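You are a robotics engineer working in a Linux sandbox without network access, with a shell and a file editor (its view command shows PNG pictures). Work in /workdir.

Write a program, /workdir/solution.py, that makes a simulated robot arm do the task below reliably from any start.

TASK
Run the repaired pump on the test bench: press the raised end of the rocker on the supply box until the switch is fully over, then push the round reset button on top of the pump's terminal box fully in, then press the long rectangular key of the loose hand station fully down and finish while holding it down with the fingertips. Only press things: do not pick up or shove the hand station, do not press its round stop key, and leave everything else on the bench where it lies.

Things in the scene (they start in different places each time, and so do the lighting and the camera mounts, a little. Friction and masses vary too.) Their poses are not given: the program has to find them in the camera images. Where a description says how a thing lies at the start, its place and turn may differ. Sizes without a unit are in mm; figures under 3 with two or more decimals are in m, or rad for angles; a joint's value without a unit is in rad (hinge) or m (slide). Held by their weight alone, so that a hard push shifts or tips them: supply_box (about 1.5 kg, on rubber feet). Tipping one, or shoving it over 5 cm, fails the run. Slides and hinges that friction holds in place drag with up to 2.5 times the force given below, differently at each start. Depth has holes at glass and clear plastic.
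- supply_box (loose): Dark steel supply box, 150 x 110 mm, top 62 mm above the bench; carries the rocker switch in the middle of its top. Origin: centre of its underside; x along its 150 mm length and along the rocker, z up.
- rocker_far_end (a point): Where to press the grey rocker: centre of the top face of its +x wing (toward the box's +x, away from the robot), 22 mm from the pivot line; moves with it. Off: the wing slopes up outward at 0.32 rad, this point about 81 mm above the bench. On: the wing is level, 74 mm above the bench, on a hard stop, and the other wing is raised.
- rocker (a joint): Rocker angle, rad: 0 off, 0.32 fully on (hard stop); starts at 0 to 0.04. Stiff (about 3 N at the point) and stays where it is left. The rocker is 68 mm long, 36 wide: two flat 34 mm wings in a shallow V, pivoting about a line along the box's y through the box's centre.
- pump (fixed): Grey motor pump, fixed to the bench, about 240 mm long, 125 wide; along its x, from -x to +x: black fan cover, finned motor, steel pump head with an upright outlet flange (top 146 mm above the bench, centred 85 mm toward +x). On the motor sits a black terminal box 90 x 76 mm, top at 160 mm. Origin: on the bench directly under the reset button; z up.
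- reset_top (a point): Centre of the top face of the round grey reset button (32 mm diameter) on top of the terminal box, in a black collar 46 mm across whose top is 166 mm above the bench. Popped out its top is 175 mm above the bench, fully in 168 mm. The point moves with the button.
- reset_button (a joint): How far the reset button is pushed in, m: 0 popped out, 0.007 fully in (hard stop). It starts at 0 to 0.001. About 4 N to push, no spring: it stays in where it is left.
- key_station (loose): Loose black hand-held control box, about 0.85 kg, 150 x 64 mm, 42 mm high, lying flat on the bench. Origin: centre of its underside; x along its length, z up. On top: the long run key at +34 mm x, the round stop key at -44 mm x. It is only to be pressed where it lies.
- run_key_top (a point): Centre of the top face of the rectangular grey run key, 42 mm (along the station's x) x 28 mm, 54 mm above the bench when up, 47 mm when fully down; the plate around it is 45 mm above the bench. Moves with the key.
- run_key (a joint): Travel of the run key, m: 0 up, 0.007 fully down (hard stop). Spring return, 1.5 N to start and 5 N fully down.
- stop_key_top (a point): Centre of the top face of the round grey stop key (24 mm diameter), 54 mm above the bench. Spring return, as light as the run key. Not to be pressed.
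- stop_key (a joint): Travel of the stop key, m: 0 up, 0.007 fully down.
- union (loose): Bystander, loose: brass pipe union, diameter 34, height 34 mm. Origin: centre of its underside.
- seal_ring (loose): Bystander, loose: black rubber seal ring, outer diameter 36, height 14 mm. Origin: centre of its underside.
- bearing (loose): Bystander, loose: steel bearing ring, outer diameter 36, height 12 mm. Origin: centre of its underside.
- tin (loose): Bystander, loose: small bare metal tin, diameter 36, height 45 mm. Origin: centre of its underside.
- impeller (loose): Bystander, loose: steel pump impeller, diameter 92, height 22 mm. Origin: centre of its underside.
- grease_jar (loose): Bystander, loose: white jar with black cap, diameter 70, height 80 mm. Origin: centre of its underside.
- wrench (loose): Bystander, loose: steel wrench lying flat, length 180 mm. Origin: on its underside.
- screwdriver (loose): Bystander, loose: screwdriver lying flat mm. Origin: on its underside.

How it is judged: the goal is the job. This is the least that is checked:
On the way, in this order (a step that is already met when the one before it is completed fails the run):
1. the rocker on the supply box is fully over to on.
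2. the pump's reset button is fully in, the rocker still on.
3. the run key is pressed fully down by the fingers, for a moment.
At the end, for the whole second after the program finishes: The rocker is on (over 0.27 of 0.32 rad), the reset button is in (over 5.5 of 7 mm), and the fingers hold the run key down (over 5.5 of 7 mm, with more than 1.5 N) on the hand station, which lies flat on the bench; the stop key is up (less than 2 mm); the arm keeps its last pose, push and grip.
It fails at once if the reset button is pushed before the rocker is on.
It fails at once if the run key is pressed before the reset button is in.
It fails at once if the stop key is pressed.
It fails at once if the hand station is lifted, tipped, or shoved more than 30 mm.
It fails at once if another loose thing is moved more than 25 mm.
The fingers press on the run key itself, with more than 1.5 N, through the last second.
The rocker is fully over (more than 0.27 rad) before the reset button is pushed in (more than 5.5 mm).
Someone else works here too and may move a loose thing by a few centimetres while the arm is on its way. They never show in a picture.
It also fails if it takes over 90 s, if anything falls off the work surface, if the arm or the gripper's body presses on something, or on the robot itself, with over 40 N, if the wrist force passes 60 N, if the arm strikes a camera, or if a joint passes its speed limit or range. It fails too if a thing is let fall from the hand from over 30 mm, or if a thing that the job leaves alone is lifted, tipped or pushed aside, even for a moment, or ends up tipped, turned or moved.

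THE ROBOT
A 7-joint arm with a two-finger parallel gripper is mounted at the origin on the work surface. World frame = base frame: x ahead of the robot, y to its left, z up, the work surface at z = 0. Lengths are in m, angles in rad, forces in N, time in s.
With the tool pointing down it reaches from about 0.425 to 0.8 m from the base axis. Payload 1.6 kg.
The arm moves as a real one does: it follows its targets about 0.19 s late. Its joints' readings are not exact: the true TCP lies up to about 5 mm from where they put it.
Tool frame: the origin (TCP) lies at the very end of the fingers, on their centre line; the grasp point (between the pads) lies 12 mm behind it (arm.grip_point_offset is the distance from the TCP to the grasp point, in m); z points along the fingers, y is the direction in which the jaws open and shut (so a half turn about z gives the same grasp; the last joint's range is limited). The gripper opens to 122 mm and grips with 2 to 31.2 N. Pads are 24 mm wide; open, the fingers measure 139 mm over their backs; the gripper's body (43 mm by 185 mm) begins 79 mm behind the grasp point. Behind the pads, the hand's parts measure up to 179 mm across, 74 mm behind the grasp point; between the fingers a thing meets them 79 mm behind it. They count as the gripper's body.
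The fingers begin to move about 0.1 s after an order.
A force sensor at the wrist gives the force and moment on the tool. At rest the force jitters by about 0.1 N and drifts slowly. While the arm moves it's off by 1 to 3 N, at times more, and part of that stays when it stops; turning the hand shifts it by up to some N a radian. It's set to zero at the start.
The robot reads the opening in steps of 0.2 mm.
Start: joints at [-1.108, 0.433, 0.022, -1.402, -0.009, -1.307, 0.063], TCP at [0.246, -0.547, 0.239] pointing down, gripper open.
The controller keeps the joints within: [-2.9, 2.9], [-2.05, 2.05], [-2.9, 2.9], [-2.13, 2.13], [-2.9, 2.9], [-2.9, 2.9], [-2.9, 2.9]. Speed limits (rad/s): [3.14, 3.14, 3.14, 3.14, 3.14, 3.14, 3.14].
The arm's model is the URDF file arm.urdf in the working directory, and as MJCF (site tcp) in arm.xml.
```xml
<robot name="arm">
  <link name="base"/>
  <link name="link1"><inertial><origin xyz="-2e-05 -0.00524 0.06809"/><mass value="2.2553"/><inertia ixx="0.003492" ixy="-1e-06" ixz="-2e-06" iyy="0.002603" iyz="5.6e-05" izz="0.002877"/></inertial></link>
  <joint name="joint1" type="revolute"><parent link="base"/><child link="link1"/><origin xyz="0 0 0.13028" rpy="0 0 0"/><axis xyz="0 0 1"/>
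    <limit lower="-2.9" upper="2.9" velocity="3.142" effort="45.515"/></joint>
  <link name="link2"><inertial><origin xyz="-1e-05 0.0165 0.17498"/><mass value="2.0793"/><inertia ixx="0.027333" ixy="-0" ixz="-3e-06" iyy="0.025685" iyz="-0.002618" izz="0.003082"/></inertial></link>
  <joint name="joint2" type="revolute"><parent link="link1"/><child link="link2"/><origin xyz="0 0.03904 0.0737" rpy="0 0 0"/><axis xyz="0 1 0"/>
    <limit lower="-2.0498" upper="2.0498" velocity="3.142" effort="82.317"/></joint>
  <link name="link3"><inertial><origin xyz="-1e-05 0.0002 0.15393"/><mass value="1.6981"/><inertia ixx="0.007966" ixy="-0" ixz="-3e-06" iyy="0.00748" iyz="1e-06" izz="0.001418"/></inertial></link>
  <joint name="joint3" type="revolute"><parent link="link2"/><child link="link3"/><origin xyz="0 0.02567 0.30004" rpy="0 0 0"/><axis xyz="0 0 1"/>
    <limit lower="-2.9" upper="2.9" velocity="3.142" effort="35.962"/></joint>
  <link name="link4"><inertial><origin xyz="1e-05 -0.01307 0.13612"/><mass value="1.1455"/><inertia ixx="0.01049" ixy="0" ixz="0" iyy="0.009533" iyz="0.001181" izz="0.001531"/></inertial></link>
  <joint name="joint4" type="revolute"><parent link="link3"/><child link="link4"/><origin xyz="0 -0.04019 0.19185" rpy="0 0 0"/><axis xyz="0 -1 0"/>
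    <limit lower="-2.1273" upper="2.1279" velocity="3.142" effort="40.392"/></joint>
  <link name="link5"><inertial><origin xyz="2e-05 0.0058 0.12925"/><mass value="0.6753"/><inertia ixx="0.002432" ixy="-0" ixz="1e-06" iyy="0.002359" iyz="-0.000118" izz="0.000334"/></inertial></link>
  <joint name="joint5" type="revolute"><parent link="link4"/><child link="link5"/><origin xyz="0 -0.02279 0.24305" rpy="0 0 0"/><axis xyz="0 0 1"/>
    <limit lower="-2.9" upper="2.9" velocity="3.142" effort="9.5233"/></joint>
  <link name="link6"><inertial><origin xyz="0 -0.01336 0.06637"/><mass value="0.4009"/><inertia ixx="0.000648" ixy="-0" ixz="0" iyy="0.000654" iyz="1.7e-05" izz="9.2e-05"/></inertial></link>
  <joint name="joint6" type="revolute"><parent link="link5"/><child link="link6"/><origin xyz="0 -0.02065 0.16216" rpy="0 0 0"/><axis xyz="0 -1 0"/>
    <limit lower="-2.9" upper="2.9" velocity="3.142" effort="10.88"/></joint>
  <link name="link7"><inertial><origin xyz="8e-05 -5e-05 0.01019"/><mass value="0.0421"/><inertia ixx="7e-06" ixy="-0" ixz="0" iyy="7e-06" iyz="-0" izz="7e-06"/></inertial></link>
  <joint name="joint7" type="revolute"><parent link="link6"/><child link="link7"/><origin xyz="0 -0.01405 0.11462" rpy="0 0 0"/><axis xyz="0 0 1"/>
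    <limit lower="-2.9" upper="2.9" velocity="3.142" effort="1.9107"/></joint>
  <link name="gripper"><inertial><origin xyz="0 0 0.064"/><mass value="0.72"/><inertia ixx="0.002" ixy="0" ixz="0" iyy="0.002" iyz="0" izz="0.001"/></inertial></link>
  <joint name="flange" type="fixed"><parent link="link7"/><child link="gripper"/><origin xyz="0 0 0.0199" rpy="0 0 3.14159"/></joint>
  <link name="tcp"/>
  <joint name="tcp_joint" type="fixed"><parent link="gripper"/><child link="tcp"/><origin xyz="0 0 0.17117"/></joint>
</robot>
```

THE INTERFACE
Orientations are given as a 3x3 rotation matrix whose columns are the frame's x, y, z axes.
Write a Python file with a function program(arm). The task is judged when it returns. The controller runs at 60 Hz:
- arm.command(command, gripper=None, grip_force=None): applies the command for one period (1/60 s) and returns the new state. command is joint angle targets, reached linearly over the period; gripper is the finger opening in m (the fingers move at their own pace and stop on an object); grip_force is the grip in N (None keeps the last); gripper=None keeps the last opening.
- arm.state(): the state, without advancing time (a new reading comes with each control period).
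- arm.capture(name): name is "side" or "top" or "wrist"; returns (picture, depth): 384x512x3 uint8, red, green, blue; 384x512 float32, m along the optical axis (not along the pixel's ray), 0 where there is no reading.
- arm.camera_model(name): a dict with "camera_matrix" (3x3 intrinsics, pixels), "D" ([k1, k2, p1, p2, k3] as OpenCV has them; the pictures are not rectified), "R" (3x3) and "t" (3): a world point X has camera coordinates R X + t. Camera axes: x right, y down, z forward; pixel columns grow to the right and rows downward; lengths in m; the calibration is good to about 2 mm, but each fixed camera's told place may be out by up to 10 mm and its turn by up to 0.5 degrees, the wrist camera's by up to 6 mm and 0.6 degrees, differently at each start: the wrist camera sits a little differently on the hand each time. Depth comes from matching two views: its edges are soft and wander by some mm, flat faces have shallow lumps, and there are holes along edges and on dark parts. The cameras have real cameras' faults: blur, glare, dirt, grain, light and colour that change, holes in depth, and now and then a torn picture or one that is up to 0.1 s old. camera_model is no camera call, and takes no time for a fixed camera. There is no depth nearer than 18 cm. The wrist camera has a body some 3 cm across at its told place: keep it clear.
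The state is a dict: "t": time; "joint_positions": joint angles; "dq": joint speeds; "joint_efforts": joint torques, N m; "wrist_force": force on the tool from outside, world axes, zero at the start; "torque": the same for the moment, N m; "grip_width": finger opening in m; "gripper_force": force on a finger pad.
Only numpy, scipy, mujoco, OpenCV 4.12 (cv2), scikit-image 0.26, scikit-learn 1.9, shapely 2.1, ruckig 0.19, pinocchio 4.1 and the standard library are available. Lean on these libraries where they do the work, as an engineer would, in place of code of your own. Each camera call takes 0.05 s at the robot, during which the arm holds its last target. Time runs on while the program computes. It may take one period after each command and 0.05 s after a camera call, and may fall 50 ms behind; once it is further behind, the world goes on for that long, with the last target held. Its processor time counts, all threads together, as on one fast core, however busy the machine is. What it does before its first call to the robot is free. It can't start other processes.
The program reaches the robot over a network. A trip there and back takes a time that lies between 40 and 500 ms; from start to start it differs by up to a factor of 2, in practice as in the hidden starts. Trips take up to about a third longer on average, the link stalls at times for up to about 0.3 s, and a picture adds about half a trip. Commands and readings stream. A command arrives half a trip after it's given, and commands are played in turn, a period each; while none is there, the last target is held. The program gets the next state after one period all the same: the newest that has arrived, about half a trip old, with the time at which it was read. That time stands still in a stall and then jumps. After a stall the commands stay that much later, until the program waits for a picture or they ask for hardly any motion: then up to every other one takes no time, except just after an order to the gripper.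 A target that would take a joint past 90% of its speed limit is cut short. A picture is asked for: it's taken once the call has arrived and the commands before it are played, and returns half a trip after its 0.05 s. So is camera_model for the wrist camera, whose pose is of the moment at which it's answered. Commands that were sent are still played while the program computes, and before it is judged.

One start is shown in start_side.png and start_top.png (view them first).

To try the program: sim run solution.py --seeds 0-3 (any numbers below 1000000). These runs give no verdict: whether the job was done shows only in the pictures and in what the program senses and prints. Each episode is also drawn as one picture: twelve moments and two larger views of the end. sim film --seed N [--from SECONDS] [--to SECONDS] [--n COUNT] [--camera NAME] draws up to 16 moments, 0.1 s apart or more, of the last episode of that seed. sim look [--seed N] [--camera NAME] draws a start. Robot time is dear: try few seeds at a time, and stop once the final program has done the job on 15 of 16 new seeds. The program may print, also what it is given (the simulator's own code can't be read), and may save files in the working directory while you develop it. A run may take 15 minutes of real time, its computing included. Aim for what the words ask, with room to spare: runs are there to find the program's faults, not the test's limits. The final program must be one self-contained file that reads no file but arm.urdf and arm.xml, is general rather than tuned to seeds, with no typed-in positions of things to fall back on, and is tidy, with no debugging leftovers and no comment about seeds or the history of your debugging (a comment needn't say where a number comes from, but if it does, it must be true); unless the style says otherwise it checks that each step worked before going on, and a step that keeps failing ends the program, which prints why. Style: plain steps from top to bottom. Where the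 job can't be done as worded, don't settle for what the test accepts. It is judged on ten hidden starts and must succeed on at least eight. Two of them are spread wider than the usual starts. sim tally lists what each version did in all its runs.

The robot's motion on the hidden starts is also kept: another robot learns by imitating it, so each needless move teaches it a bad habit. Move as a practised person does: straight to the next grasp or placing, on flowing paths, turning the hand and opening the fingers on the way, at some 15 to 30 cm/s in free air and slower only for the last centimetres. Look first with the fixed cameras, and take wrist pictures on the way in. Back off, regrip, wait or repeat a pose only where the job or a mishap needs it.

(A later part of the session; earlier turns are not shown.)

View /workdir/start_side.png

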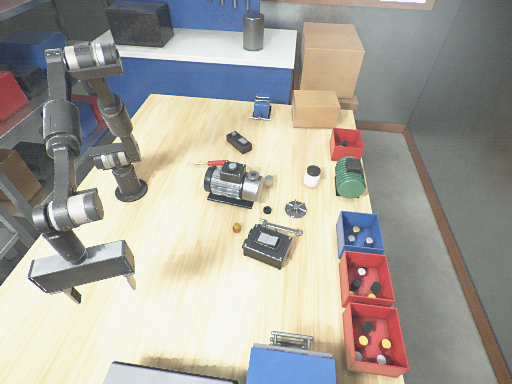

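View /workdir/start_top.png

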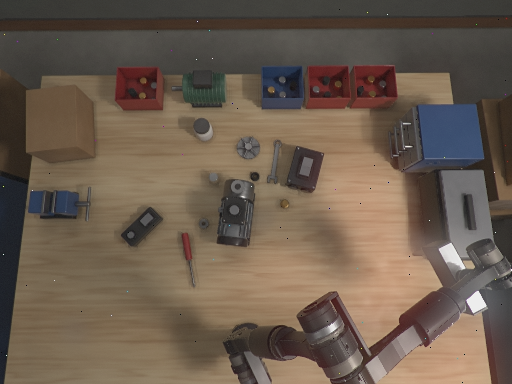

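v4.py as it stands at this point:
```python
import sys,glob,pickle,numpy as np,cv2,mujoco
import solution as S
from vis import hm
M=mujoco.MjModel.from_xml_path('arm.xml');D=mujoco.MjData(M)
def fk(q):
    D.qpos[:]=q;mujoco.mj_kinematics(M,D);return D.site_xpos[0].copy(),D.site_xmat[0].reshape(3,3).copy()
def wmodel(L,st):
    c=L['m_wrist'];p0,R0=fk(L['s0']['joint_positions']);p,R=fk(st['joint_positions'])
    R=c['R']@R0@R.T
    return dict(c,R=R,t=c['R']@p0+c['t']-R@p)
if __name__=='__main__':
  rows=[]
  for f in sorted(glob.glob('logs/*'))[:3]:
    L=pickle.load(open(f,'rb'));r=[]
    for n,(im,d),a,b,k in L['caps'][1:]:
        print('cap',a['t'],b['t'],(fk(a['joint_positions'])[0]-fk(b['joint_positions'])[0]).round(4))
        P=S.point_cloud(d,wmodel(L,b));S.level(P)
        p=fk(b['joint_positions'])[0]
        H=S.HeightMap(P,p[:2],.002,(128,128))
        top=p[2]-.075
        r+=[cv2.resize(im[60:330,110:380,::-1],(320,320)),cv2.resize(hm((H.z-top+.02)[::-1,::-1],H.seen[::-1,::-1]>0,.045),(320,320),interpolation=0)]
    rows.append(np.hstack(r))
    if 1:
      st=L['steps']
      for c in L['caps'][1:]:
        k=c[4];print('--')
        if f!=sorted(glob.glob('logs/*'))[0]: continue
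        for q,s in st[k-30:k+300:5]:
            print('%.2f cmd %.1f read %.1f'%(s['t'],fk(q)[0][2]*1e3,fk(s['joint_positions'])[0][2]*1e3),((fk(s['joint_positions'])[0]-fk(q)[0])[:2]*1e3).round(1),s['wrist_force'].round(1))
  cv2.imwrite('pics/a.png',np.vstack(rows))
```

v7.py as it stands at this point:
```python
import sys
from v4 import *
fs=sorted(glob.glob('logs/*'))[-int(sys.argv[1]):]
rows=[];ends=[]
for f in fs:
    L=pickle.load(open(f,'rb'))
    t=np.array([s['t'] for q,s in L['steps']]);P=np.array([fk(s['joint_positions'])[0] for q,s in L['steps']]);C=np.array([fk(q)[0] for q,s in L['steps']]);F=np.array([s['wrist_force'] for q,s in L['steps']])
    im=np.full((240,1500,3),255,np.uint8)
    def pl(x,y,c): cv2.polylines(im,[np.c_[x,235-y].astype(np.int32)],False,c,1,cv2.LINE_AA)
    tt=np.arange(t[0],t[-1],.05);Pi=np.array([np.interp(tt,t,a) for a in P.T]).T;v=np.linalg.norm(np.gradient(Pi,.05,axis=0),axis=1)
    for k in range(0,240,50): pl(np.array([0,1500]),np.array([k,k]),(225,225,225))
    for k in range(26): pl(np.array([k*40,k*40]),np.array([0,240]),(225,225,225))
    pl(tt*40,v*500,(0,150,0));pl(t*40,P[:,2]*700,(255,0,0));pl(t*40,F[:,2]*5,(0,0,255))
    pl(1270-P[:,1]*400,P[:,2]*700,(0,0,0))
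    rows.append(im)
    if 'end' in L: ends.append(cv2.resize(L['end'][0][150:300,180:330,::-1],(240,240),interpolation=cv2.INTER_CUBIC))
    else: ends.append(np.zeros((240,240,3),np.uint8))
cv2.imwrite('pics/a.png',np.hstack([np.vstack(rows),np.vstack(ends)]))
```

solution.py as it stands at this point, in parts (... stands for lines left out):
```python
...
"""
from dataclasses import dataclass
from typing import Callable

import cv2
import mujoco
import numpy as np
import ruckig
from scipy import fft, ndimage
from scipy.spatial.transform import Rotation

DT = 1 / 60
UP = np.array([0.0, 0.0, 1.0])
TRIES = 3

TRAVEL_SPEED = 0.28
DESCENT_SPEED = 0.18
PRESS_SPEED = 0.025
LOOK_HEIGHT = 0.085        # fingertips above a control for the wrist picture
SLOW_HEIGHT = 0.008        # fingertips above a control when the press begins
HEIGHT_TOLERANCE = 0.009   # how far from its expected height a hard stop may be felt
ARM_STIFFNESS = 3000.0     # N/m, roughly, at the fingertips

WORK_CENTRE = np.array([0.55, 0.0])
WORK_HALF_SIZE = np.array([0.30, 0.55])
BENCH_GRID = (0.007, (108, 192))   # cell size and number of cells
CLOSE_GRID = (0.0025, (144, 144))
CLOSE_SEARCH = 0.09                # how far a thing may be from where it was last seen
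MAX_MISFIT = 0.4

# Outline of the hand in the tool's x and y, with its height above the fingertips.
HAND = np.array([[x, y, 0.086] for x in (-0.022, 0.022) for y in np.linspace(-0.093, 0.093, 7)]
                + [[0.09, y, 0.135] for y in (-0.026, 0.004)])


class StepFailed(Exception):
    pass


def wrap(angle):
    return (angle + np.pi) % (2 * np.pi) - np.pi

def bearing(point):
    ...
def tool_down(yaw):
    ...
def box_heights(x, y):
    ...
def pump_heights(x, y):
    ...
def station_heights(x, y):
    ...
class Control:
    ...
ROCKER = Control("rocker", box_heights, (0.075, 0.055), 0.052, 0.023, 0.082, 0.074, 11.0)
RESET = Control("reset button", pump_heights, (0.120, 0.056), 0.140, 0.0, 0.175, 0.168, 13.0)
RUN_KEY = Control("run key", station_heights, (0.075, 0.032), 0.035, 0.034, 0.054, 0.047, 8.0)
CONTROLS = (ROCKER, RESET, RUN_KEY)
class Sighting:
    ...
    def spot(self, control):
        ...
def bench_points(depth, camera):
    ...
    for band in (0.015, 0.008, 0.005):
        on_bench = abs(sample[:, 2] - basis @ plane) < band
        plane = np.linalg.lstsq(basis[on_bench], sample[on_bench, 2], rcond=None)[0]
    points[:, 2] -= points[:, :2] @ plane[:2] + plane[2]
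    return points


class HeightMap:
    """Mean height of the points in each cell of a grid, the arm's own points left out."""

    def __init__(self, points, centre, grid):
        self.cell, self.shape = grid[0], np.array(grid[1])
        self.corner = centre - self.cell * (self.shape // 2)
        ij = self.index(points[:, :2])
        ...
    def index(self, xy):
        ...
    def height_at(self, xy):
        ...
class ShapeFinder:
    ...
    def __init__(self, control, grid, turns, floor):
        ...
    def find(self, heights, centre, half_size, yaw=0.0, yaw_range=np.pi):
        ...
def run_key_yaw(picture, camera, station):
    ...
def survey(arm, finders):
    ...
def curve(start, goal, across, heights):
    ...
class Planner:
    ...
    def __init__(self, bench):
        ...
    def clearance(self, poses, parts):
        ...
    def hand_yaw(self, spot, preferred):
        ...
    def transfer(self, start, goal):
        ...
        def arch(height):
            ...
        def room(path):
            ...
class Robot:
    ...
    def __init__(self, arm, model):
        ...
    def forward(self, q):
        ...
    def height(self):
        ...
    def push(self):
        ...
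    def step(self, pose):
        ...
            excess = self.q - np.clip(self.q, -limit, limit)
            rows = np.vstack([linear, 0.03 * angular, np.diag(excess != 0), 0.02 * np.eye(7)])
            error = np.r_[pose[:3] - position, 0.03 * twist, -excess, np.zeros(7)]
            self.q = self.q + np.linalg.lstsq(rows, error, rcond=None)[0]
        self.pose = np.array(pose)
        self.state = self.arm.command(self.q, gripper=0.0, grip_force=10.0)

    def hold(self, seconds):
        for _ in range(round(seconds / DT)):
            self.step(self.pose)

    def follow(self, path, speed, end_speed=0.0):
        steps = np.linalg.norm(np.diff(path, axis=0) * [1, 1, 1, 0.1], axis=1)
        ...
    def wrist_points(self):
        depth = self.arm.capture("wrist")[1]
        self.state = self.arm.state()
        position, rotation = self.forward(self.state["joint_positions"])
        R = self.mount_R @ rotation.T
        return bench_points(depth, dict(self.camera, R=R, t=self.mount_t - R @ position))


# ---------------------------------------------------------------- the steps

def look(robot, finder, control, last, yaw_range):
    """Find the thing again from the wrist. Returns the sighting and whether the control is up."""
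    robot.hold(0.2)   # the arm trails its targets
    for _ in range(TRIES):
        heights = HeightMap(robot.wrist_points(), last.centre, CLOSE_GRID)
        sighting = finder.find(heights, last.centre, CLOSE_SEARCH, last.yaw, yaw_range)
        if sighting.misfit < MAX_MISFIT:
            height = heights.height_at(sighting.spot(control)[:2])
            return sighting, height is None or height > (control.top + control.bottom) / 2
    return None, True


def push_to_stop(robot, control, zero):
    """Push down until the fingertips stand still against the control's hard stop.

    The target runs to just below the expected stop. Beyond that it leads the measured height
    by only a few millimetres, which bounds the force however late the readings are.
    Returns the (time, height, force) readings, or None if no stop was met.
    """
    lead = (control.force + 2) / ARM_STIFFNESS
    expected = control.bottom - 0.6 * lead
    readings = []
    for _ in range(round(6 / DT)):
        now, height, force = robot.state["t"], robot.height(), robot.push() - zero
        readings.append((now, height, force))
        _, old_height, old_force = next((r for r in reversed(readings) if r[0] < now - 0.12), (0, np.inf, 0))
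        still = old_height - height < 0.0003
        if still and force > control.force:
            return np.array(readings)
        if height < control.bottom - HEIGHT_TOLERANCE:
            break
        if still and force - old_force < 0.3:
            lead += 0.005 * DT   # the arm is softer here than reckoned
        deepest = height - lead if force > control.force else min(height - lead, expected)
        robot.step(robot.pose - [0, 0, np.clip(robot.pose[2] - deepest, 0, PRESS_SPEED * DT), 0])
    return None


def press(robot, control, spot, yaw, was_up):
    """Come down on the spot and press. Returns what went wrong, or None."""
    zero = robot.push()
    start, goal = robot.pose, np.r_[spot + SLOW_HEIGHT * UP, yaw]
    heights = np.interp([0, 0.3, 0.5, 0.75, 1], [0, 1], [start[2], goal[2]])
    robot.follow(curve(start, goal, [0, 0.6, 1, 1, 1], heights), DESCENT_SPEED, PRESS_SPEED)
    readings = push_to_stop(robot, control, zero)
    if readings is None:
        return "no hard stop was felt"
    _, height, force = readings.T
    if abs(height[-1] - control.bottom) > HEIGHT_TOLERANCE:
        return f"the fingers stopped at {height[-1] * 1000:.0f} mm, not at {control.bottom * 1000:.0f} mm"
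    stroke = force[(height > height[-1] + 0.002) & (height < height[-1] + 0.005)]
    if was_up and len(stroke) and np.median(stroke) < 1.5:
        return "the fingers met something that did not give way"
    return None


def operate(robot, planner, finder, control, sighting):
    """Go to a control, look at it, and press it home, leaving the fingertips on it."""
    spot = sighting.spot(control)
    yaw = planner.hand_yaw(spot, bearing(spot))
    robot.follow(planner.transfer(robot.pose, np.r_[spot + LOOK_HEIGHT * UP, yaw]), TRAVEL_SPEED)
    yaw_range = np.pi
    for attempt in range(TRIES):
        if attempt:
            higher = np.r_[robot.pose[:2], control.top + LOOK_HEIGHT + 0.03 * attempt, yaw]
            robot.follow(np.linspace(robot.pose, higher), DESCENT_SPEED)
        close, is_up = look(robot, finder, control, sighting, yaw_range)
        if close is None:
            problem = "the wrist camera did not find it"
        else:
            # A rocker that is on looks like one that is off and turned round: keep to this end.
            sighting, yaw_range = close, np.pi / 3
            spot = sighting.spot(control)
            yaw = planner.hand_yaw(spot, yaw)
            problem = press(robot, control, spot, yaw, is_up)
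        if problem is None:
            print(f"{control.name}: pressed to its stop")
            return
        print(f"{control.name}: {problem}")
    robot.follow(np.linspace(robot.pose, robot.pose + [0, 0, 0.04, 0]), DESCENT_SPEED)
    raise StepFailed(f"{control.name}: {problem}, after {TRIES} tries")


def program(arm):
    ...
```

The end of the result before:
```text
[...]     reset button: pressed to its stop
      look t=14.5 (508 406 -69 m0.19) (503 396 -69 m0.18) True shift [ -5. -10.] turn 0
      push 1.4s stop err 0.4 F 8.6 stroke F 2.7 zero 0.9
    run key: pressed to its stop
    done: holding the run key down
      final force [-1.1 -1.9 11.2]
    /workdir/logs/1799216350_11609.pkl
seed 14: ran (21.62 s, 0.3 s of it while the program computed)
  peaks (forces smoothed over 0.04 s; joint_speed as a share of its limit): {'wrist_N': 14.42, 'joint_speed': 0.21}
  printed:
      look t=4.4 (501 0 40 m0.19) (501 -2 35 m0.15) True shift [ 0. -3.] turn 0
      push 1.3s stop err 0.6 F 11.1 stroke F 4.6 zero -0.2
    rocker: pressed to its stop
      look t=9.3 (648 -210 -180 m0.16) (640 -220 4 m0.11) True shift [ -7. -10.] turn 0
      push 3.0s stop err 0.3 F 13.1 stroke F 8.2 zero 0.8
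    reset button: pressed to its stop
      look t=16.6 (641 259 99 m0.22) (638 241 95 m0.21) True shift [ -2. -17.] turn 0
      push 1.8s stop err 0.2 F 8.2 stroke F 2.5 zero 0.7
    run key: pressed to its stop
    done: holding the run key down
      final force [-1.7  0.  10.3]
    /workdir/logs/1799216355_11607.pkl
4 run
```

```bash
cd /workdir; cat > v8.py <<'E'
from v4 import *
fs=sorted(glob.glob('logs/*'))[-6:]
T=[];E=[]
for f in fs:
    L=pickle.load(open(f,'rb'))
    a=L['caps'][0][1][0].astype(int);b=L['end2'][0].astype(int)
    g=lambda x:x.mean(2)/np.median(x.mean(2)[100:280,130:380])*150
    T.append(cv2.resize(np.clip(np.dstack([g(a),g(b),g(b)]),0,255).astype(np.uint8)[80:290,90:420],None,fx=1.9,fy=1.9))
    E.append(cv2.resize(L['end'][0][150:300,180:330,::-1],(313,313),interpolation=cv2.INTER_CUBIC))
for f in sorted(glob.glob('logs/*')):
    L=pickle.load(open(f,'rb'))
    P=np.array([fk(s['joint_positions'])[0] for q,s in L['steps']]);C=np.array([fk(q)[0] for q,s in L['steps']]);F=np.array([s['wrist_force'][2] for q,s in L['steps']])
    ks=[c[4] for c in L['caps'] if c[0]=='wrist']
    for k0,k1 in zip(ks[:-1],ks[1:]):
        i=k0+F[k0:k1].argmax();j=k0+C[k0:k1,2].argmin();r=np.hypot(*P[i,:2]);k=(F[i]-.7)/(P[i,2]-C[j,2])
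        if F[i]>8: print('r %.2f k %d kr2 %d |'%(r,k,k*r*r),end=' ')
    print()
im=np.vstack([np.hstack(T[:3]),np.hstack(T[3:])]);e=np.hstack(E);e=np.pad(e,((0,0),(0,im.shape[1]-e.shape[1]),(0,0)))
cv2.imwrite('pics/a.png',np.vstack([im,e]))
E
python v8.py
```

View /workdir/pics/a.png

```text
r 0.64 k 2307 kr2 946 | r 0.50 k 514 kr2 128 | 
r 0.48 k 4289 kr2 1007 | r 0.60 k 482 kr2 172 | 
r 0.58 k 2955 kr2 987 | 
r 0.58 k 2532 kr2 852 | r 0.55 k 543 kr2 166 | 
r 0.64 k 2514 kr2 1036 | r 0.47 k 611 kr2 135 | 
r 0.53 k 3554 kr2 993 | r 0.48 k 712 kr2 163 | 
r 0.59 k 2207 kr2 772 | r 0.48 k 551 kr2 124 | 
r 0.61 k 2506 kr2 933 | r 0.65 k 2171 kr2 919 | r 0.61 k 535 kr2 200 | 
r 0.61 k 2315 kr2 868 | r 0.63 k 2349 kr2 923 | r 0.57 k 540 kr2 174 | r 0.51 k 4445 kr2 1152 | 
r 0.69 k 2009 kr2 955 | r 0.55 k 461 kr2 142 | 
r 0.61 k 2667 kr2 997 | r 0.59 k 506 kr2 175 | 
r 0.52 k 3104 kr2 847 | r 0.68 k 469 kr2 215 | 
r 0.54 k 3029 kr2 892 | r 0.67 k 474 kr2 215 |
```

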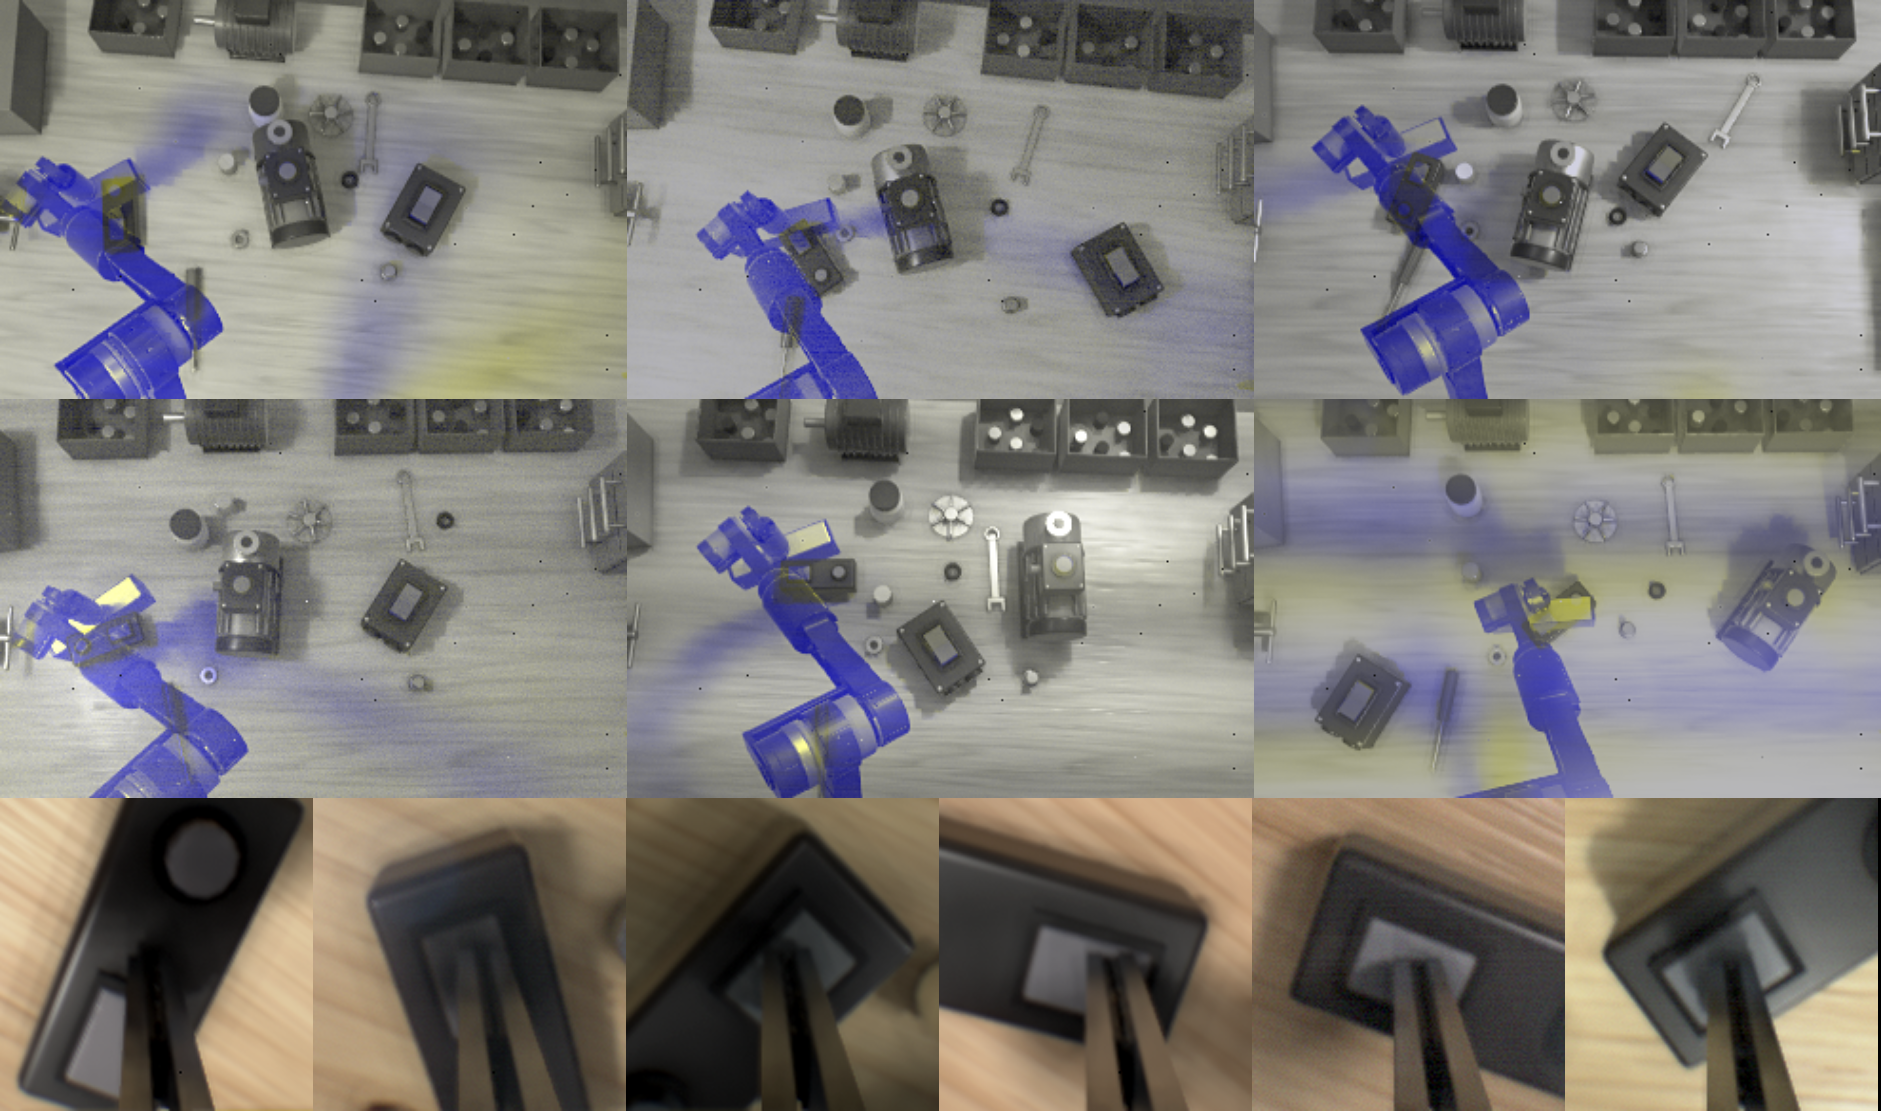

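```bash
cd /workdir; cat > v9.py <<'E'
from v4 import *
from scipy.interpolate import CubicHermiteSpline as H
T=[]
for f in sorted(glob.glob('logs/*'))[3:]:
    L=pickle.load(open(f,'rb'));row=[];s=''
    for n,(im,d),a,b,k in [c for c in L['caps'] if c[0]=='wrist'][-3:]:
        pc,Rc=fk(L['steps'][k-1][0]);dt=b['t']-a['t']
        def aim(q):
            p,R=fk(q);return (Rc.T@(p+R[:,2]*.085-pc-Rc[:,2]*.085)*1e3).round(0)
        h=H([a['t'],b['t']],[a['joint_positions'],b['joint_positions']],[a['dq'],b['dq']])
        s+=' dt%.2f %s %s %s |'%(dt,aim(a['joint_positions']),aim(h(a['t']+(dt-.05)/1.5))[:2],aim(b['joint_positions'])[:2])
        x=im[200:280,180:300,::-1].copy();x=np.clip(x*(140/x.mean()),0,255).astype(np.uint8)
        x[cv2.morphologyEx((d[200:280,180:300]==0).astype(np.uint8),cv2.MORPH_GRADIENT,np.ones((2,2)))>0]=(0,0,255)
        row.append(cv2.resize(x,None,fx=2.6,fy=2.6,interpolation=0))
    print(f[-9:],s);T.append(np.hstack(row))
cv2.imwrite('pics/a.png',np.vstack([np.hstack(T[i:i+2]) for i in range(0,10,2)]))
E
python v9.py
```

View /workdir/pics/a.png

```text
_5424.pkl  dt0.36 [  1.   0. -12.] [-1.  4.] [-1.  3.] | dt0.37 [-1. -4. -6.] [-2. -6.] [-0. -2.] | dt0.36 [  2.  -0. -18.] [ 1. -2.] [1. 0.] |
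_5428.pkl  dt0.41 [  2.   5. -24.] [ 1. -3.] [0. 0.] | dt0.40 [  2.   4. -10.] [-2.  2.] [-1.  4.] | dt0.51 [ -6.  17. -43.] [ 4. -5.] [1. 0.] |
_5425.pkl  dt0.62 [  8.  49. -41.] [1. 2.] [-0.  1.] | dt0.53 [  3.  19. -16.] [0. 1.] [-0.  4.] | dt0.67 [  1. -21. -52.] [0. 5.] [0. 0.] |
_5430.pkl  dt0.58 [  1.  48. -34.] [-0.  7.] [-0.  3.] | dt0.57 [ 10. -50. -22.] [ 2. -3.] [ 0. -3.] | dt0.48 [  4.   1. -25.] [ 1. -0.] [ 0. -0.] |
_9400.pkl  dt0.46 [-1.  1. 22.] [-1.  0.] [-0.  0.] | dt0.45 [  4.  22. -19.] [-0.  2.] [-1.  6.] | dt0.50 [  2.   1. -26.] [ 1. -2.] [1. 1.] |
_9401.pkl  dt0.56 [  6.  34. -21.] [0. 4.] [-0.  7.] | dt0.57 [  1.   7. -41.] [0. 2.] [0. 1.] | dt0.65 [-1.  4. 41.] [-1.  1.] [-0.  1.] |
11605.pkl  dt0.41 [ -2.  26. -24.] [4. 4.] [0. 0.] | dt0.33 [ 2. -3. -8.] [-0.  1.] [-0.  2.] | dt0.36 [  1.  -1. -15.] [0. 0.] [1. 1.] |
11609.pkl  dt0.37 [  0.   1. -11.] [-0.  5.] [-0.  7.] | dt0.36 [  1.   7. -14.] [-1.  1.] [-1.  6.] | dt0.45 [ -1.  13. -32.] [-1.  4.] [1. 0.] |
11607.pkl  dt0.52 [  3.   4. -20.] [-0. -0.] [-0.  3.] | dt0.53 [-13. -15. -12.] [-1.  1.] [-0. -5.] | dt0.49 [  2.  -3. -29.] [ 1. -4.] [0. 1.] |
11604.pkl  dt0.55 [  2.  40. -29.] [1. 1.] [0. 1.] | dt0.47 [ -3.  -8. -10.] [0. 6.] [ 0. -2.] | dt0.43 [  3.   7. -42.] [-2.  1.] [0. 1.] |
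```

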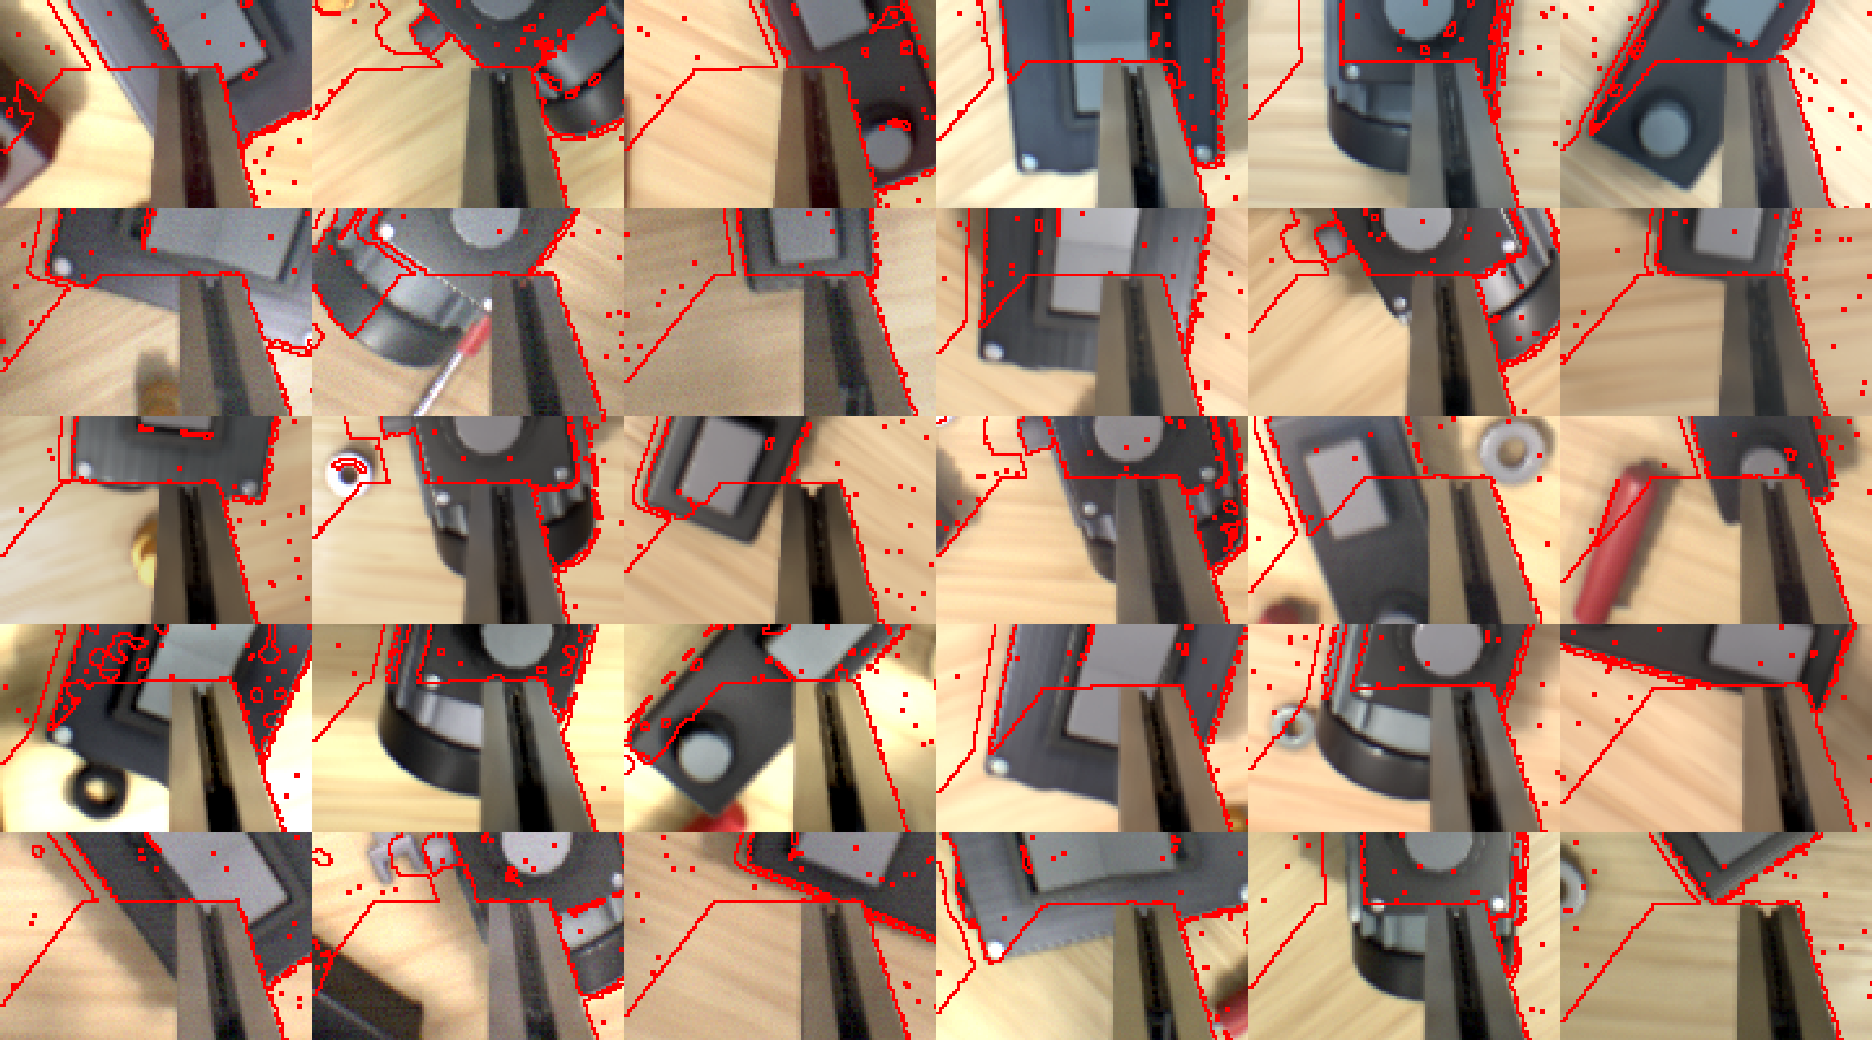

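```bash
cd /workdir; cat > v10.py <<'E'
from v4 import *
A=[]
for f in sorted(glob.glob('logs/*')):
    L=pickle.load(open(f,'rb'));r=[]
    for n,(im,d),a,b,k in [c for c in L['caps'] if c[0]=='wrist']:
        h=(d==0).astype(np.float32)
        v,u=np.mgrid[-4:30,-18:16]
        ins=lambda m:(v>=-m)&(u<=0.28*v+m)
        T=(ins(0)&~ins(-3))*1.-(ins(3)&~ins(0));T=(T/ (T>0).sum()).astype(np.float32)
        sc=cv2.matchTemplate(h[205:275,235:305],T,cv2.TM_CCORR);i,j=np.unravel_index(sc.argmax(),sc.shape)
        vv,uu=205+i+4,235+j+18
        e=[uu-10+np.argmax(d[vv+k,uu-10:]>0)-uu for k in (1,10,25,50)]
        r.append((uu,vv,round(float(sc.max()),2),*e))
    print([tuple(map(lambda x:x if isinstance(x,float) else int(x),x)) for x in r],b['grip_width']);A.append(np.median(r,0))
m=np.mean(A,0);print(m,np.std(A,0))
c=L['m_wrist'];p0,R0=fk(L['s0']['joint_positions']);R=c['R']@R0;t=c['R']@p0+c['t'];o=-R.T@t
ray=R.T@np.linalg.inv(c['camera_matrix'])@[m[0]+.5,m[1]-.5,1];print(o-ray*o[2]/ray[2])
E
python v10.py
```

```text
[(272, 227, 0.8, -1, 4, 9, 17), (272, 227, 0.84, 0, 4, 8, 17), (272, 227, 0.82, -1, 3, 8, 17)] 0.000458
[(270, 227, 0.87, 0, 4, 8, 15), (270, 227, 0.83, 0, 5, 8, 15), (270, 227, 0.83, 0, 3, 7, 15)] 0.000458
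[(263, 225, 0.78, 0, 4, 8, 14), (263, 225, 0.72, 0, 3, 7, 14), (263, 225, 0.86, 0, 4, 7, 14)] 0.000458
[(263, 225, 0.9, 0, 3, 8, 15), (263, 225, 0.83, 2, 3, 10, 14), (263, 225, 0.88, 1, 3, 7, 14)] 0.000458
[(266, 223, 0.72, 6, 4, 8, 16), (267, 223, 0.79, 0, 7, 8, 16), (266, 222, 0.81, 1, 3, 9, 15)] 0.000458
[(273, 225, 0.83, 0, 2, 10, 17), (273, 225, 0.82, 0, 2, 9, 17), (273, 225, 0.8, 0, 2, 8, 17)] 0.000458
[(266, 225, 0.91, 1, 3, 8, 15), (266, 225, 0.86, 1, 3, 8, 15), (266, 225, 0.86, 2, 3, 8, 15)] 0.000458
[(263, 225, 0.86, 0, 3, 8, 14), (263, 225, 0.84, 0, 4, 8, 15), (263, 225, 0.8, 1, 4, 7, 14), (263, 225, 0.88, 0, 3, 7, 14)] 0.000458
[(273, 223, 0.8, 0, 4, 9, 18), (273, 223, 0.8, 0, 4, 8, 17), (273, 223, 0.8, 0, 3, 9, 18), (273, 223, 0.83, 1, 4, 8, 18), (273, 223, 0.83, 0, 3, 8, 17)] 0.000458
[(269, 221, 0.79, 1, 3, 9, 18), (269, 221, 0.73, 0, 3, 8, 17), (269, 221, 0.8, 1, 3, 8, 18)] 0.000458
[(274, 223, 0.84, 0, 4, 8, 18), (274, 223, 0.78, -1, 4, 8, 17), (274, 223, 0.84, -1, 4, 8, 17)] 0.000458
[(271, 226, 0.87, 0, 3, 8, 17), (271, 226, 0.83, 0, 3, 8, 17), (271, 226, 0.72, 0, 4, 8, 17)] 0.000458
[(271, 227, 0.83, 0, 4, 8, 15), (271, 227, 0.78, 0, 3, 7, 15), (271, 227, 0.83, 1, 4, 7, 15)] 0.000458
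[2.68769231e+02 2.24769231e+02 8.24615385e-01 1.53846154e-01
 3.50000000e+00 7.88461538e+00 1.59230769e+01] [3.92533871 1.76084971 0.02817948 0.66171733 0.62017367 0.48650426
 1.43909899]
[0.0083364  0.00967431 0.        ]
```

```bash
cd /workdir; python - <<'E'
s=open('solution.py').read()
def rep(a,b):
    global s
    assert s.count(a)==1,a
    s=s.replace(a,b)
rep("import ruckig\n","")
rep("from scipy import fft, ndimage\n","from scipy import fft, ndimage, signal\n")
rep("ARM_STIFFNESS = 3000.0     # N/m, roughly, at the fingertips\n","ARM_STIFFNESS = 950.0      # N m/rad: over the reach squared, the fingertips' stiffness in N/m\n")
rep("WORK_CENTRE = np.array([0.55, 0.0])\nWORK_HALF_SIZE = np.array([0.30, 0.55])","WORK_CENTRE = np.array([0.53, 0.0])   # the part of the bench that is searched\nWORK_HALF_SIZE = np.array([0.32, 0.57])")
rep("BENCH_GRID = (0.007, (108, 192))","BENCH_GRID = (0.007, (120, 192))")
rep('''(-0.026, 0.004)])
''','''(-0.026, 0.004)])
# The corner of the shut fingertips that is top right in a wrist picture, in the tool frame.
FINGERTIP_CORNER = np.array([0.008, 0.009, 0.0])
''')
rep('''class HeightMap:''','''def fingertip_shift(depth, camera_matrix, corner):
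    """How far the fingertips' corner is seen from where it should be, in the camera's frame.

    The fingers are too near to give depth, so they leave a hole with their outline.
    """
    v, u = np.mgrid[-4:30, -18:16]
    inside = np.minimum(v, 0.3 * v - u)   # pixels inside the top edge and the sloping right edge
    outline = (((inside >= 0) & (inside < 3)) * 1.0 - ((inside < 0) & (inside >= -3))).astype(np.float32)
    expected = (camera_matrix @ corner)[:2] / corner[2]
    reach = 12
    u0, v0 = np.round(expected).astype(int) - reach
    hole = depth[v0 + v.min():v0 + v.max() + 2 * reach + 1, u0 + u.min():u0 + u.max() + 2 * reach + 1] == 0
    _, score, _, (du, dv) = cv2.minMaxLoc(cv2.matchTemplate(hole.astype(np.float32), outline, cv2.TM_CCORR))
    if score < 0.6 * np.sum(outline > 0):
        return np.zeros(3)
    found = np.array([u0 + du + 0.5, v0 + dv - 0.5])
    return np.r_[(found - expected) / np.diag(camera_matrix)[:2] * corner[2], 0]


class HeightMap:''')
a=s.index("    def hold(self");b=s.index("# ---------------------------------------------------------------- the steps")
s=s[:a]+'''    def follow(self, path, speed, ramp, end_speed=0.0):
        """Run along a path, eased over `ramp` seconds; returns the forces felt on the way.

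        With an end speed, the motion runs on downward at that speed as the path ends.
        """
        along = np.r_[0, np.cumsum(np.linalg.norm(np.diff(path, axis=0) * [1, 1, 1, 0.1], axis=1))]
        distances = np.linspace(0, along[-1], int(along[-1] / (speed * DT)) + 2)
        poses = np.column_stack([np.interp(distances, along, axis) for axis in path.T])
        window = signal.windows.tukey(round(ramp / DT), 0.7)
        run_out = poses[-1] - np.outer(np.arange(1, len(window)) * end_speed * DT, np.r_[UP, 0])
        poses = np.vstack([np.tile(poses[0], (len(window) - 2, 1)), poses, run_out])
        forces = []
        for pose in signal.convolve(poses, window[:, None] / window.sum(), mode="valid"):
            self.step(pose)
            forces.append(self.push())
        return forces

    def settle(self):
        """Let the arm, which trails its targets, arrive."""
        for _ in range(round(0.15 / DT)):
            self.step(self.pose)

    def wrist_points(self):
        """Bench points from the wrist camera, whose mount is corrected by the fingertips in view."""
        depth = self.arm.capture("wrist")[1]
        self.state = self.arm.state()
        corner = self.mount_R @ FINGERTIP_CORNER + self.mount_t
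        self.mount_t = self.mount_t + fingertip_shift(depth, self.camera["camera_matrix"], corner)
        position, rotation = self.forward(self.state["joint_positions"])
        R = self.mount_R @ rotation.T
        return bench_points(depth, dict(self.camera, R=R, t=self.mount_t - R @ position))


'''+s[b:]
rep("    robot.hold(0.2)   # the arm trails its targets\n","    robot.settle()\n")
rep("lead = (control.force + 2) / ARM_STIFFNESS\n    expected = control.bottom - 0.6 * lead","lead = (control.force + 3) * np.sum(robot.pose[:2] ** 2) / ARM_STIFFNESS\n    expected = control.bottom - 0.8 * lead")
rep("    zero = robot.push()\n","")
rep("    robot.follow(curve(start, goal, [0, 0.6, 1, 1, 1], heights), DESCENT_SPEED, PRESS_SPEED)\n    readings = push_to_stop(robot, control, zero)",
    "    free_air = robot.follow(curve(start, goal, [0, 0.6, 1, 1, 1], heights), DESCENT_SPEED, SHORT_RAMP, PRESS_SPEED)\n    readings = push_to_stop(robot, control, np.median(free_air))")
rep("TRAVEL_SPEED)","TRAVEL_SPEED, LONG_RAMP)")
rep("higher), DESCENT_SPEED)","higher), DESCENT_SPEED, SHORT_RAMP)")
rep("0.04, 0]), DESCENT_SPEED)","0.04, 0]), DESCENT_SPEED, SHORT_RAMP)")
rep("PRESS_SPEED = 0.025\n","PRESS_SPEED = 0.025\nLONG_RAMP = 0.8            # seconds to speed up or slow down; gentle, so the hand does not swing\nSHORT_RAMP = 0.4\n")
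rep("SLOW_HEIGHT = 0.008        # fingertips above a control when the press begins","SLOW_HEIGHT = 0.011        # and where they slow down for the press")
open('solution.py','w').write(s)
w=open('wrap.py').read()
w=w.replace("    return r\ndef push","""    if CHECK and r[0] is not None:
        for _ in range(3): robot.settle()
        r2 = _look(robot, finder, control, last, yr)
        print('     settled-first', ((r2[0].spot(control) - r[0].spot(control)) * 1e3).round(1), 'mount', (robot.mount_t * 1e3).round(1))
    return r
def push""")
open('wrap.py','w').write(w)
E
(cat solution.py wrap.py; echo CHECK=1) > dev.py; sim run dev.py --seeds 14-17 | grep -v drawn; python v7.py 4
```

View /workdir/pics/a.png

```text
seed 14: ran (24.12 s, 0.31 s of it while the program computed)
  peaks (forces smoothed over 0.04 s; joint_speed as a share of its limit): {'wrist_N': 14.9, 'joint_speed': 0.21}
  printed:
      look t=4.6 (502 0 40 m0.19) (499 -2 35 m0.15) True shift [-3. -3.] turn 0
         settled-first [ 0.  -2.5  0. ] mount [ 13.3  29.9 166.1]
      push 1.2s stop err 0.6 F 11.4 stroke F 3.3 zero 0.8
    rocker: pressed to its stop
      look t=10.8 (649 -210 -180 m0.15) (641 -217 4 m0.11) True shift [-7. -7.] turn 0
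         settled-first [-2.5  0.   0. ] mount [ 13.3  29.9 166.1]
      push 1.9s stop err 0.3 F 13.0 stroke F 8.3 zero 0.7
    reset button: pressed to its stop
      look t=18.3 (642 259 99 m0.23) (637 246 95 m0.21) True shift [ -5. -12.] turn 0
         settled-first [0. 0. 0.] mount [ 13.3  29.9 166.1]
      push 1.4s stop err 0.1 F 10.2 stroke F 3.1 zero 0.8
    run key: pressed to its stop
    done: holding the run key down
      final force [-3.3 -1.4 13.4]
    /workdir/logs/1799216563_15717.pkl
seed 15: ran (25.06 s, 0.41 s of it while the program computed)
  peaks (forces smoothed over 0.04 s; joint_speed as a share of its limit): {'wrist_N': 16.26, 'joint_speed': 0.17}
  printed:
      look t=5.6 (579 280 -39 m0.18) (574 275 -45 m0.18) True shift [-5. -5.] turn 0
         settled-first [2.5 0.  0. ] mount [  5.7  27.8 166. ]
      push 1.2s stop err 0.6 F 11.9 stroke F 3.4 zero 1.1
    rocker: pressed to its stop
      look t=13.0 (509 -280 20 m0.16) (509 -277 15 m0.15) True shift [0. 3.] turn 0
         settled-first [0. 0. 0.] mount [  5.7  27.8 166. ]
      push 1.9s stop err 0.4 F 13.1 stroke F 8.9 zero 1.0
    reset button: pressed to its stop
      look t=19.7 (495 69 160 m0.16) (497 69 160 m0.19) True shift [3. 0.] turn 0
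         settled-first [0. 0. 0.] mount [  5.7  27.8 166. ]
      push 1.2s stop err 0.2 F 11.7 stroke F 3.6 zero 1.0
    run key: pressed to its stop
    done: holding the run key down
      final force [-4.1 -0.4 15.3]
    /workdir/logs/1799216564_15721.pkl
seed 16: ran (21.68 s, 0.7 s of it while the program computed)
  peaks (forces smoothed over 0.04 s; joint_speed as a share of its limit): {'wrist_N': 16.13, 'joint_speed': 0.16}
  printed:
      look t=2.7 (369 -385 -39 m0.22) (381 -374 -39 m0.16) True shift [13. 10.] turn 0
         settled-first [ 0.  -2.5  0. ] mount [ 10.2  31.4 166.1]
      push 1.8s stop err 0.3 F 11.1 stroke F 5.3 zero 0.8
    rocker: pressed to its stop
      look t=9.9 (530 0 9 m0.15) (532 12 15 m0.12) True shift [ 2. 13.] turn 0
         settled-first [ 0.  -2.5  0. ] mount [ 11.   31.4 166.1]
      push 1.9s stop err 0.8 F 13.0 stroke F 6.2 zero 0.8
    reset button: pressed to its stop
      look t=16.4 (488 266 90 m0.24) (498 273 85 m0.20) True shift [10.  8.] turn 0
         settled-first [0. 0. 0.] mount [ 11.   31.4 166.1]
      push 1.1s stop err 0.4 F 11.1 stroke F 2.9 zero 1.0
    run key: pressed to its stop
    done: holding the run key down
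      final force [-2.1 -0.6 14. ]
    /workdir/logs/1799216560_15720.pkl
seed 17: ran (25.52 s, 0.54 s of it while the program computed)
  peaks (forces smoothed over 0.04 s; joint_speed as a share of its limit): {'wrist_N': 14.99, 'joint_speed': 0.19}
  printed:
      look t=6.2 (523 350 9 m0.24) (538 345 4 m0.15) True shift [15. -5.] turn 0
         settled-first [0. 0. 0.] mount [ 11.   25.  166.1]
      push 1.4s stop err 0.7 F 11.5 stroke F 4.7 zero 0.9
    rocker: pressed to its stop
      look t=14.0 (530 -301 9 m0.15) (537 -303 4 m0.12) True shift [ 8. -3.] turn 0
         settled-first [0.  2.5 0. ] mount [ 11.   25.  166.1]
      push 1.7s stop err 0.3 F 13.3 stroke F 7.3 zero 0.9
    reset button: pressed to its stop
      look t=19.9 (418 -119 -80 m0.20) (430 -121 -75 m0.19) True shift [13. -3.] turn -20
         settled-first [0. 0. 0.] mount [ 11.   25.  166.1]
      push 1.2s stop err 0.1 F 9.2 stroke F 3.3 zero 0.9
    run key: pressed to its stop
    done: holding the run key down
      final force [-1.3  0.7 11.3]
    /workdir/logs/1799216566_15722.pkl
4 run
```

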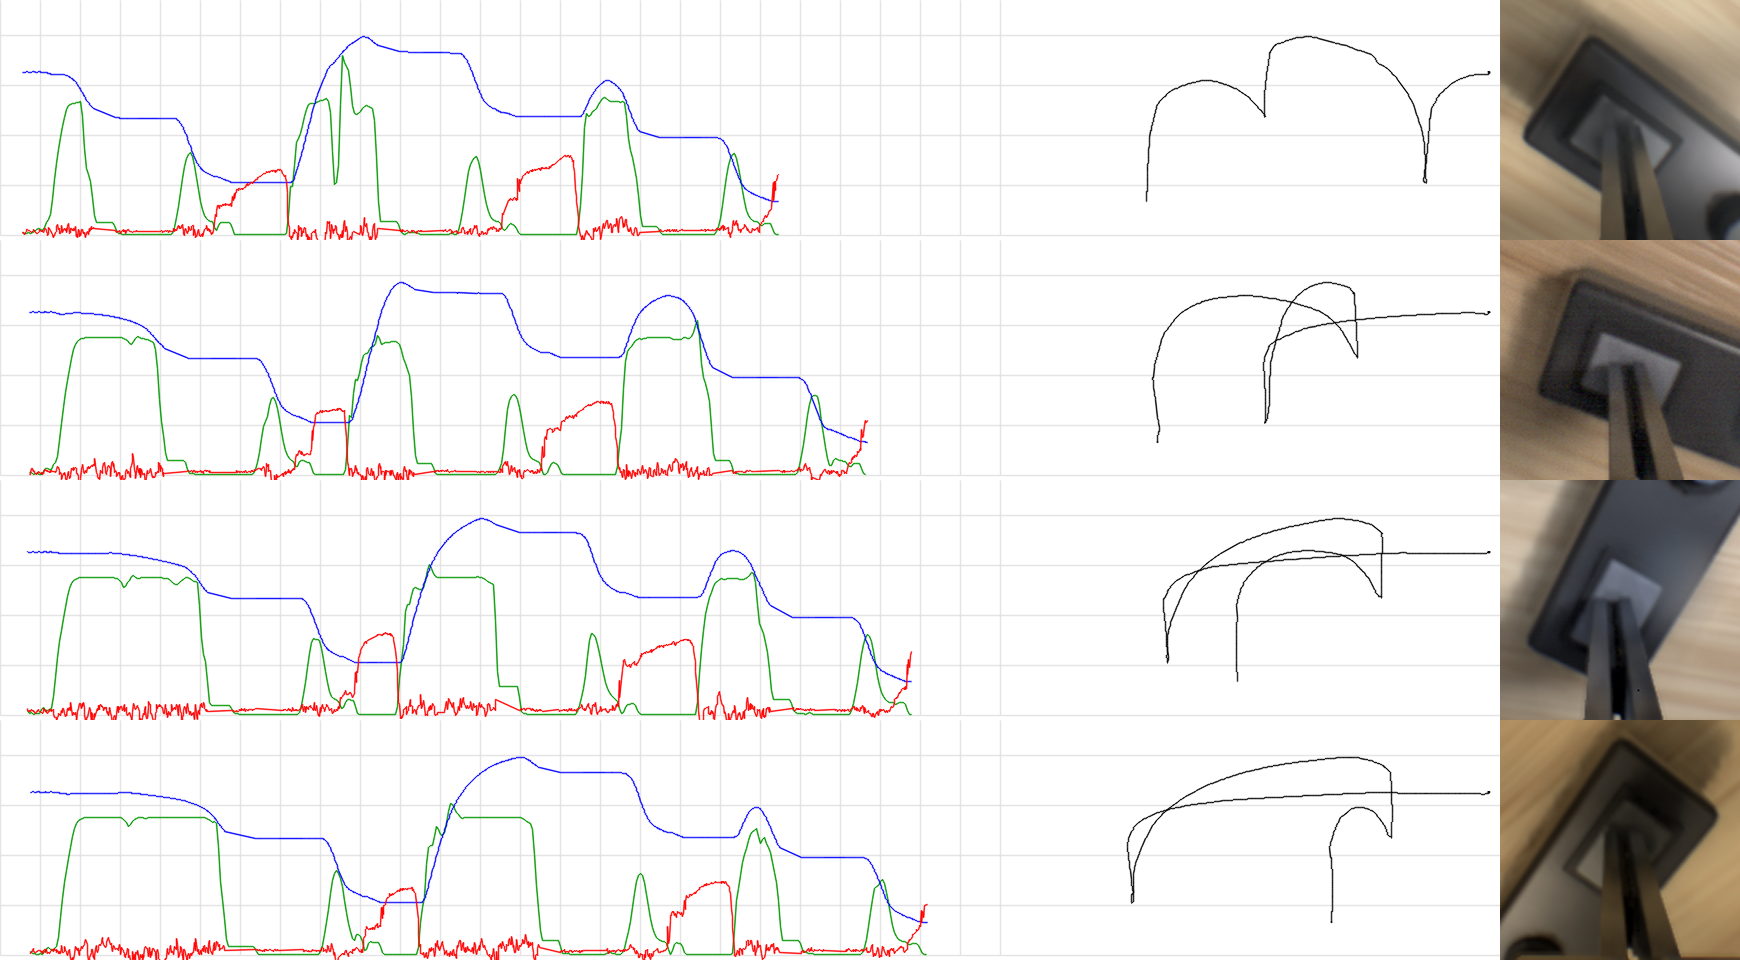

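```bash
cd /workdir; cat > v11.py <<'E'
import sys
from v4 import *
for f in sorted(glob.glob('logs/*'))[-int(sys.argv[1]):]:
    L=pickle.load(open(f,'rb'))
    P=np.array([fk(s['joint_positions'])[0] for q,s in L['steps']]);F=np.array([s['wrist_force'] for q,s in L['steps']])
    on=F[:,2]>7; ends=[i for i in range(len(on)-60) if on[i] and not on[i+1:i+60].any()]
    for i in ends:
        D_=(P[i:i+90]-P[i-15])*1e3;lat=np.hypot(D_[:,0],D_[:,1])
        print('z=%d rise at lateral 2/5/10/20/40:'%(P[i,2]*1e3),[int(D_[np.argmax(lat>k),2]) for k in (2,5,10,20,40)],'latF %.1f'%np.hypot(*F[i-60:i+10,:2].T).max(),end=' | ')
    print()
E
python v11.py 4
```

```text
z=74 rise at lateral 2/5/10/20/40: [0, 1, 4, 89, 114] latF 3.6 | z=168 rise at lateral 2/5/10/20/40: [0, 4, 10, 20, 29] latF 3.6 | 
z=74 rise at lateral 2/5/10/20/40: [0, 1, 3, 99, 128] latF 4.9 | z=168 rise at lateral 2/5/10/20/40: [0, 1, 11, 21, 36] latF 3.3 | 
z=74 rise at lateral 2/5/10/20/40: [0, 1, 4, 78, 101] latF 4.5 | z=168 rise at lateral 2/5/10/20/40: [0, 0, 3, 20, 34] latF 5.0 | 
z=74 rise at lateral 2/5/10/20/40: [0, 1, 54, 70, 93] latF 3.0 | z=168 rise at lateral 2/5/10/20/40: [0, 0, 4, 16, 31] latF 5.0 |
```

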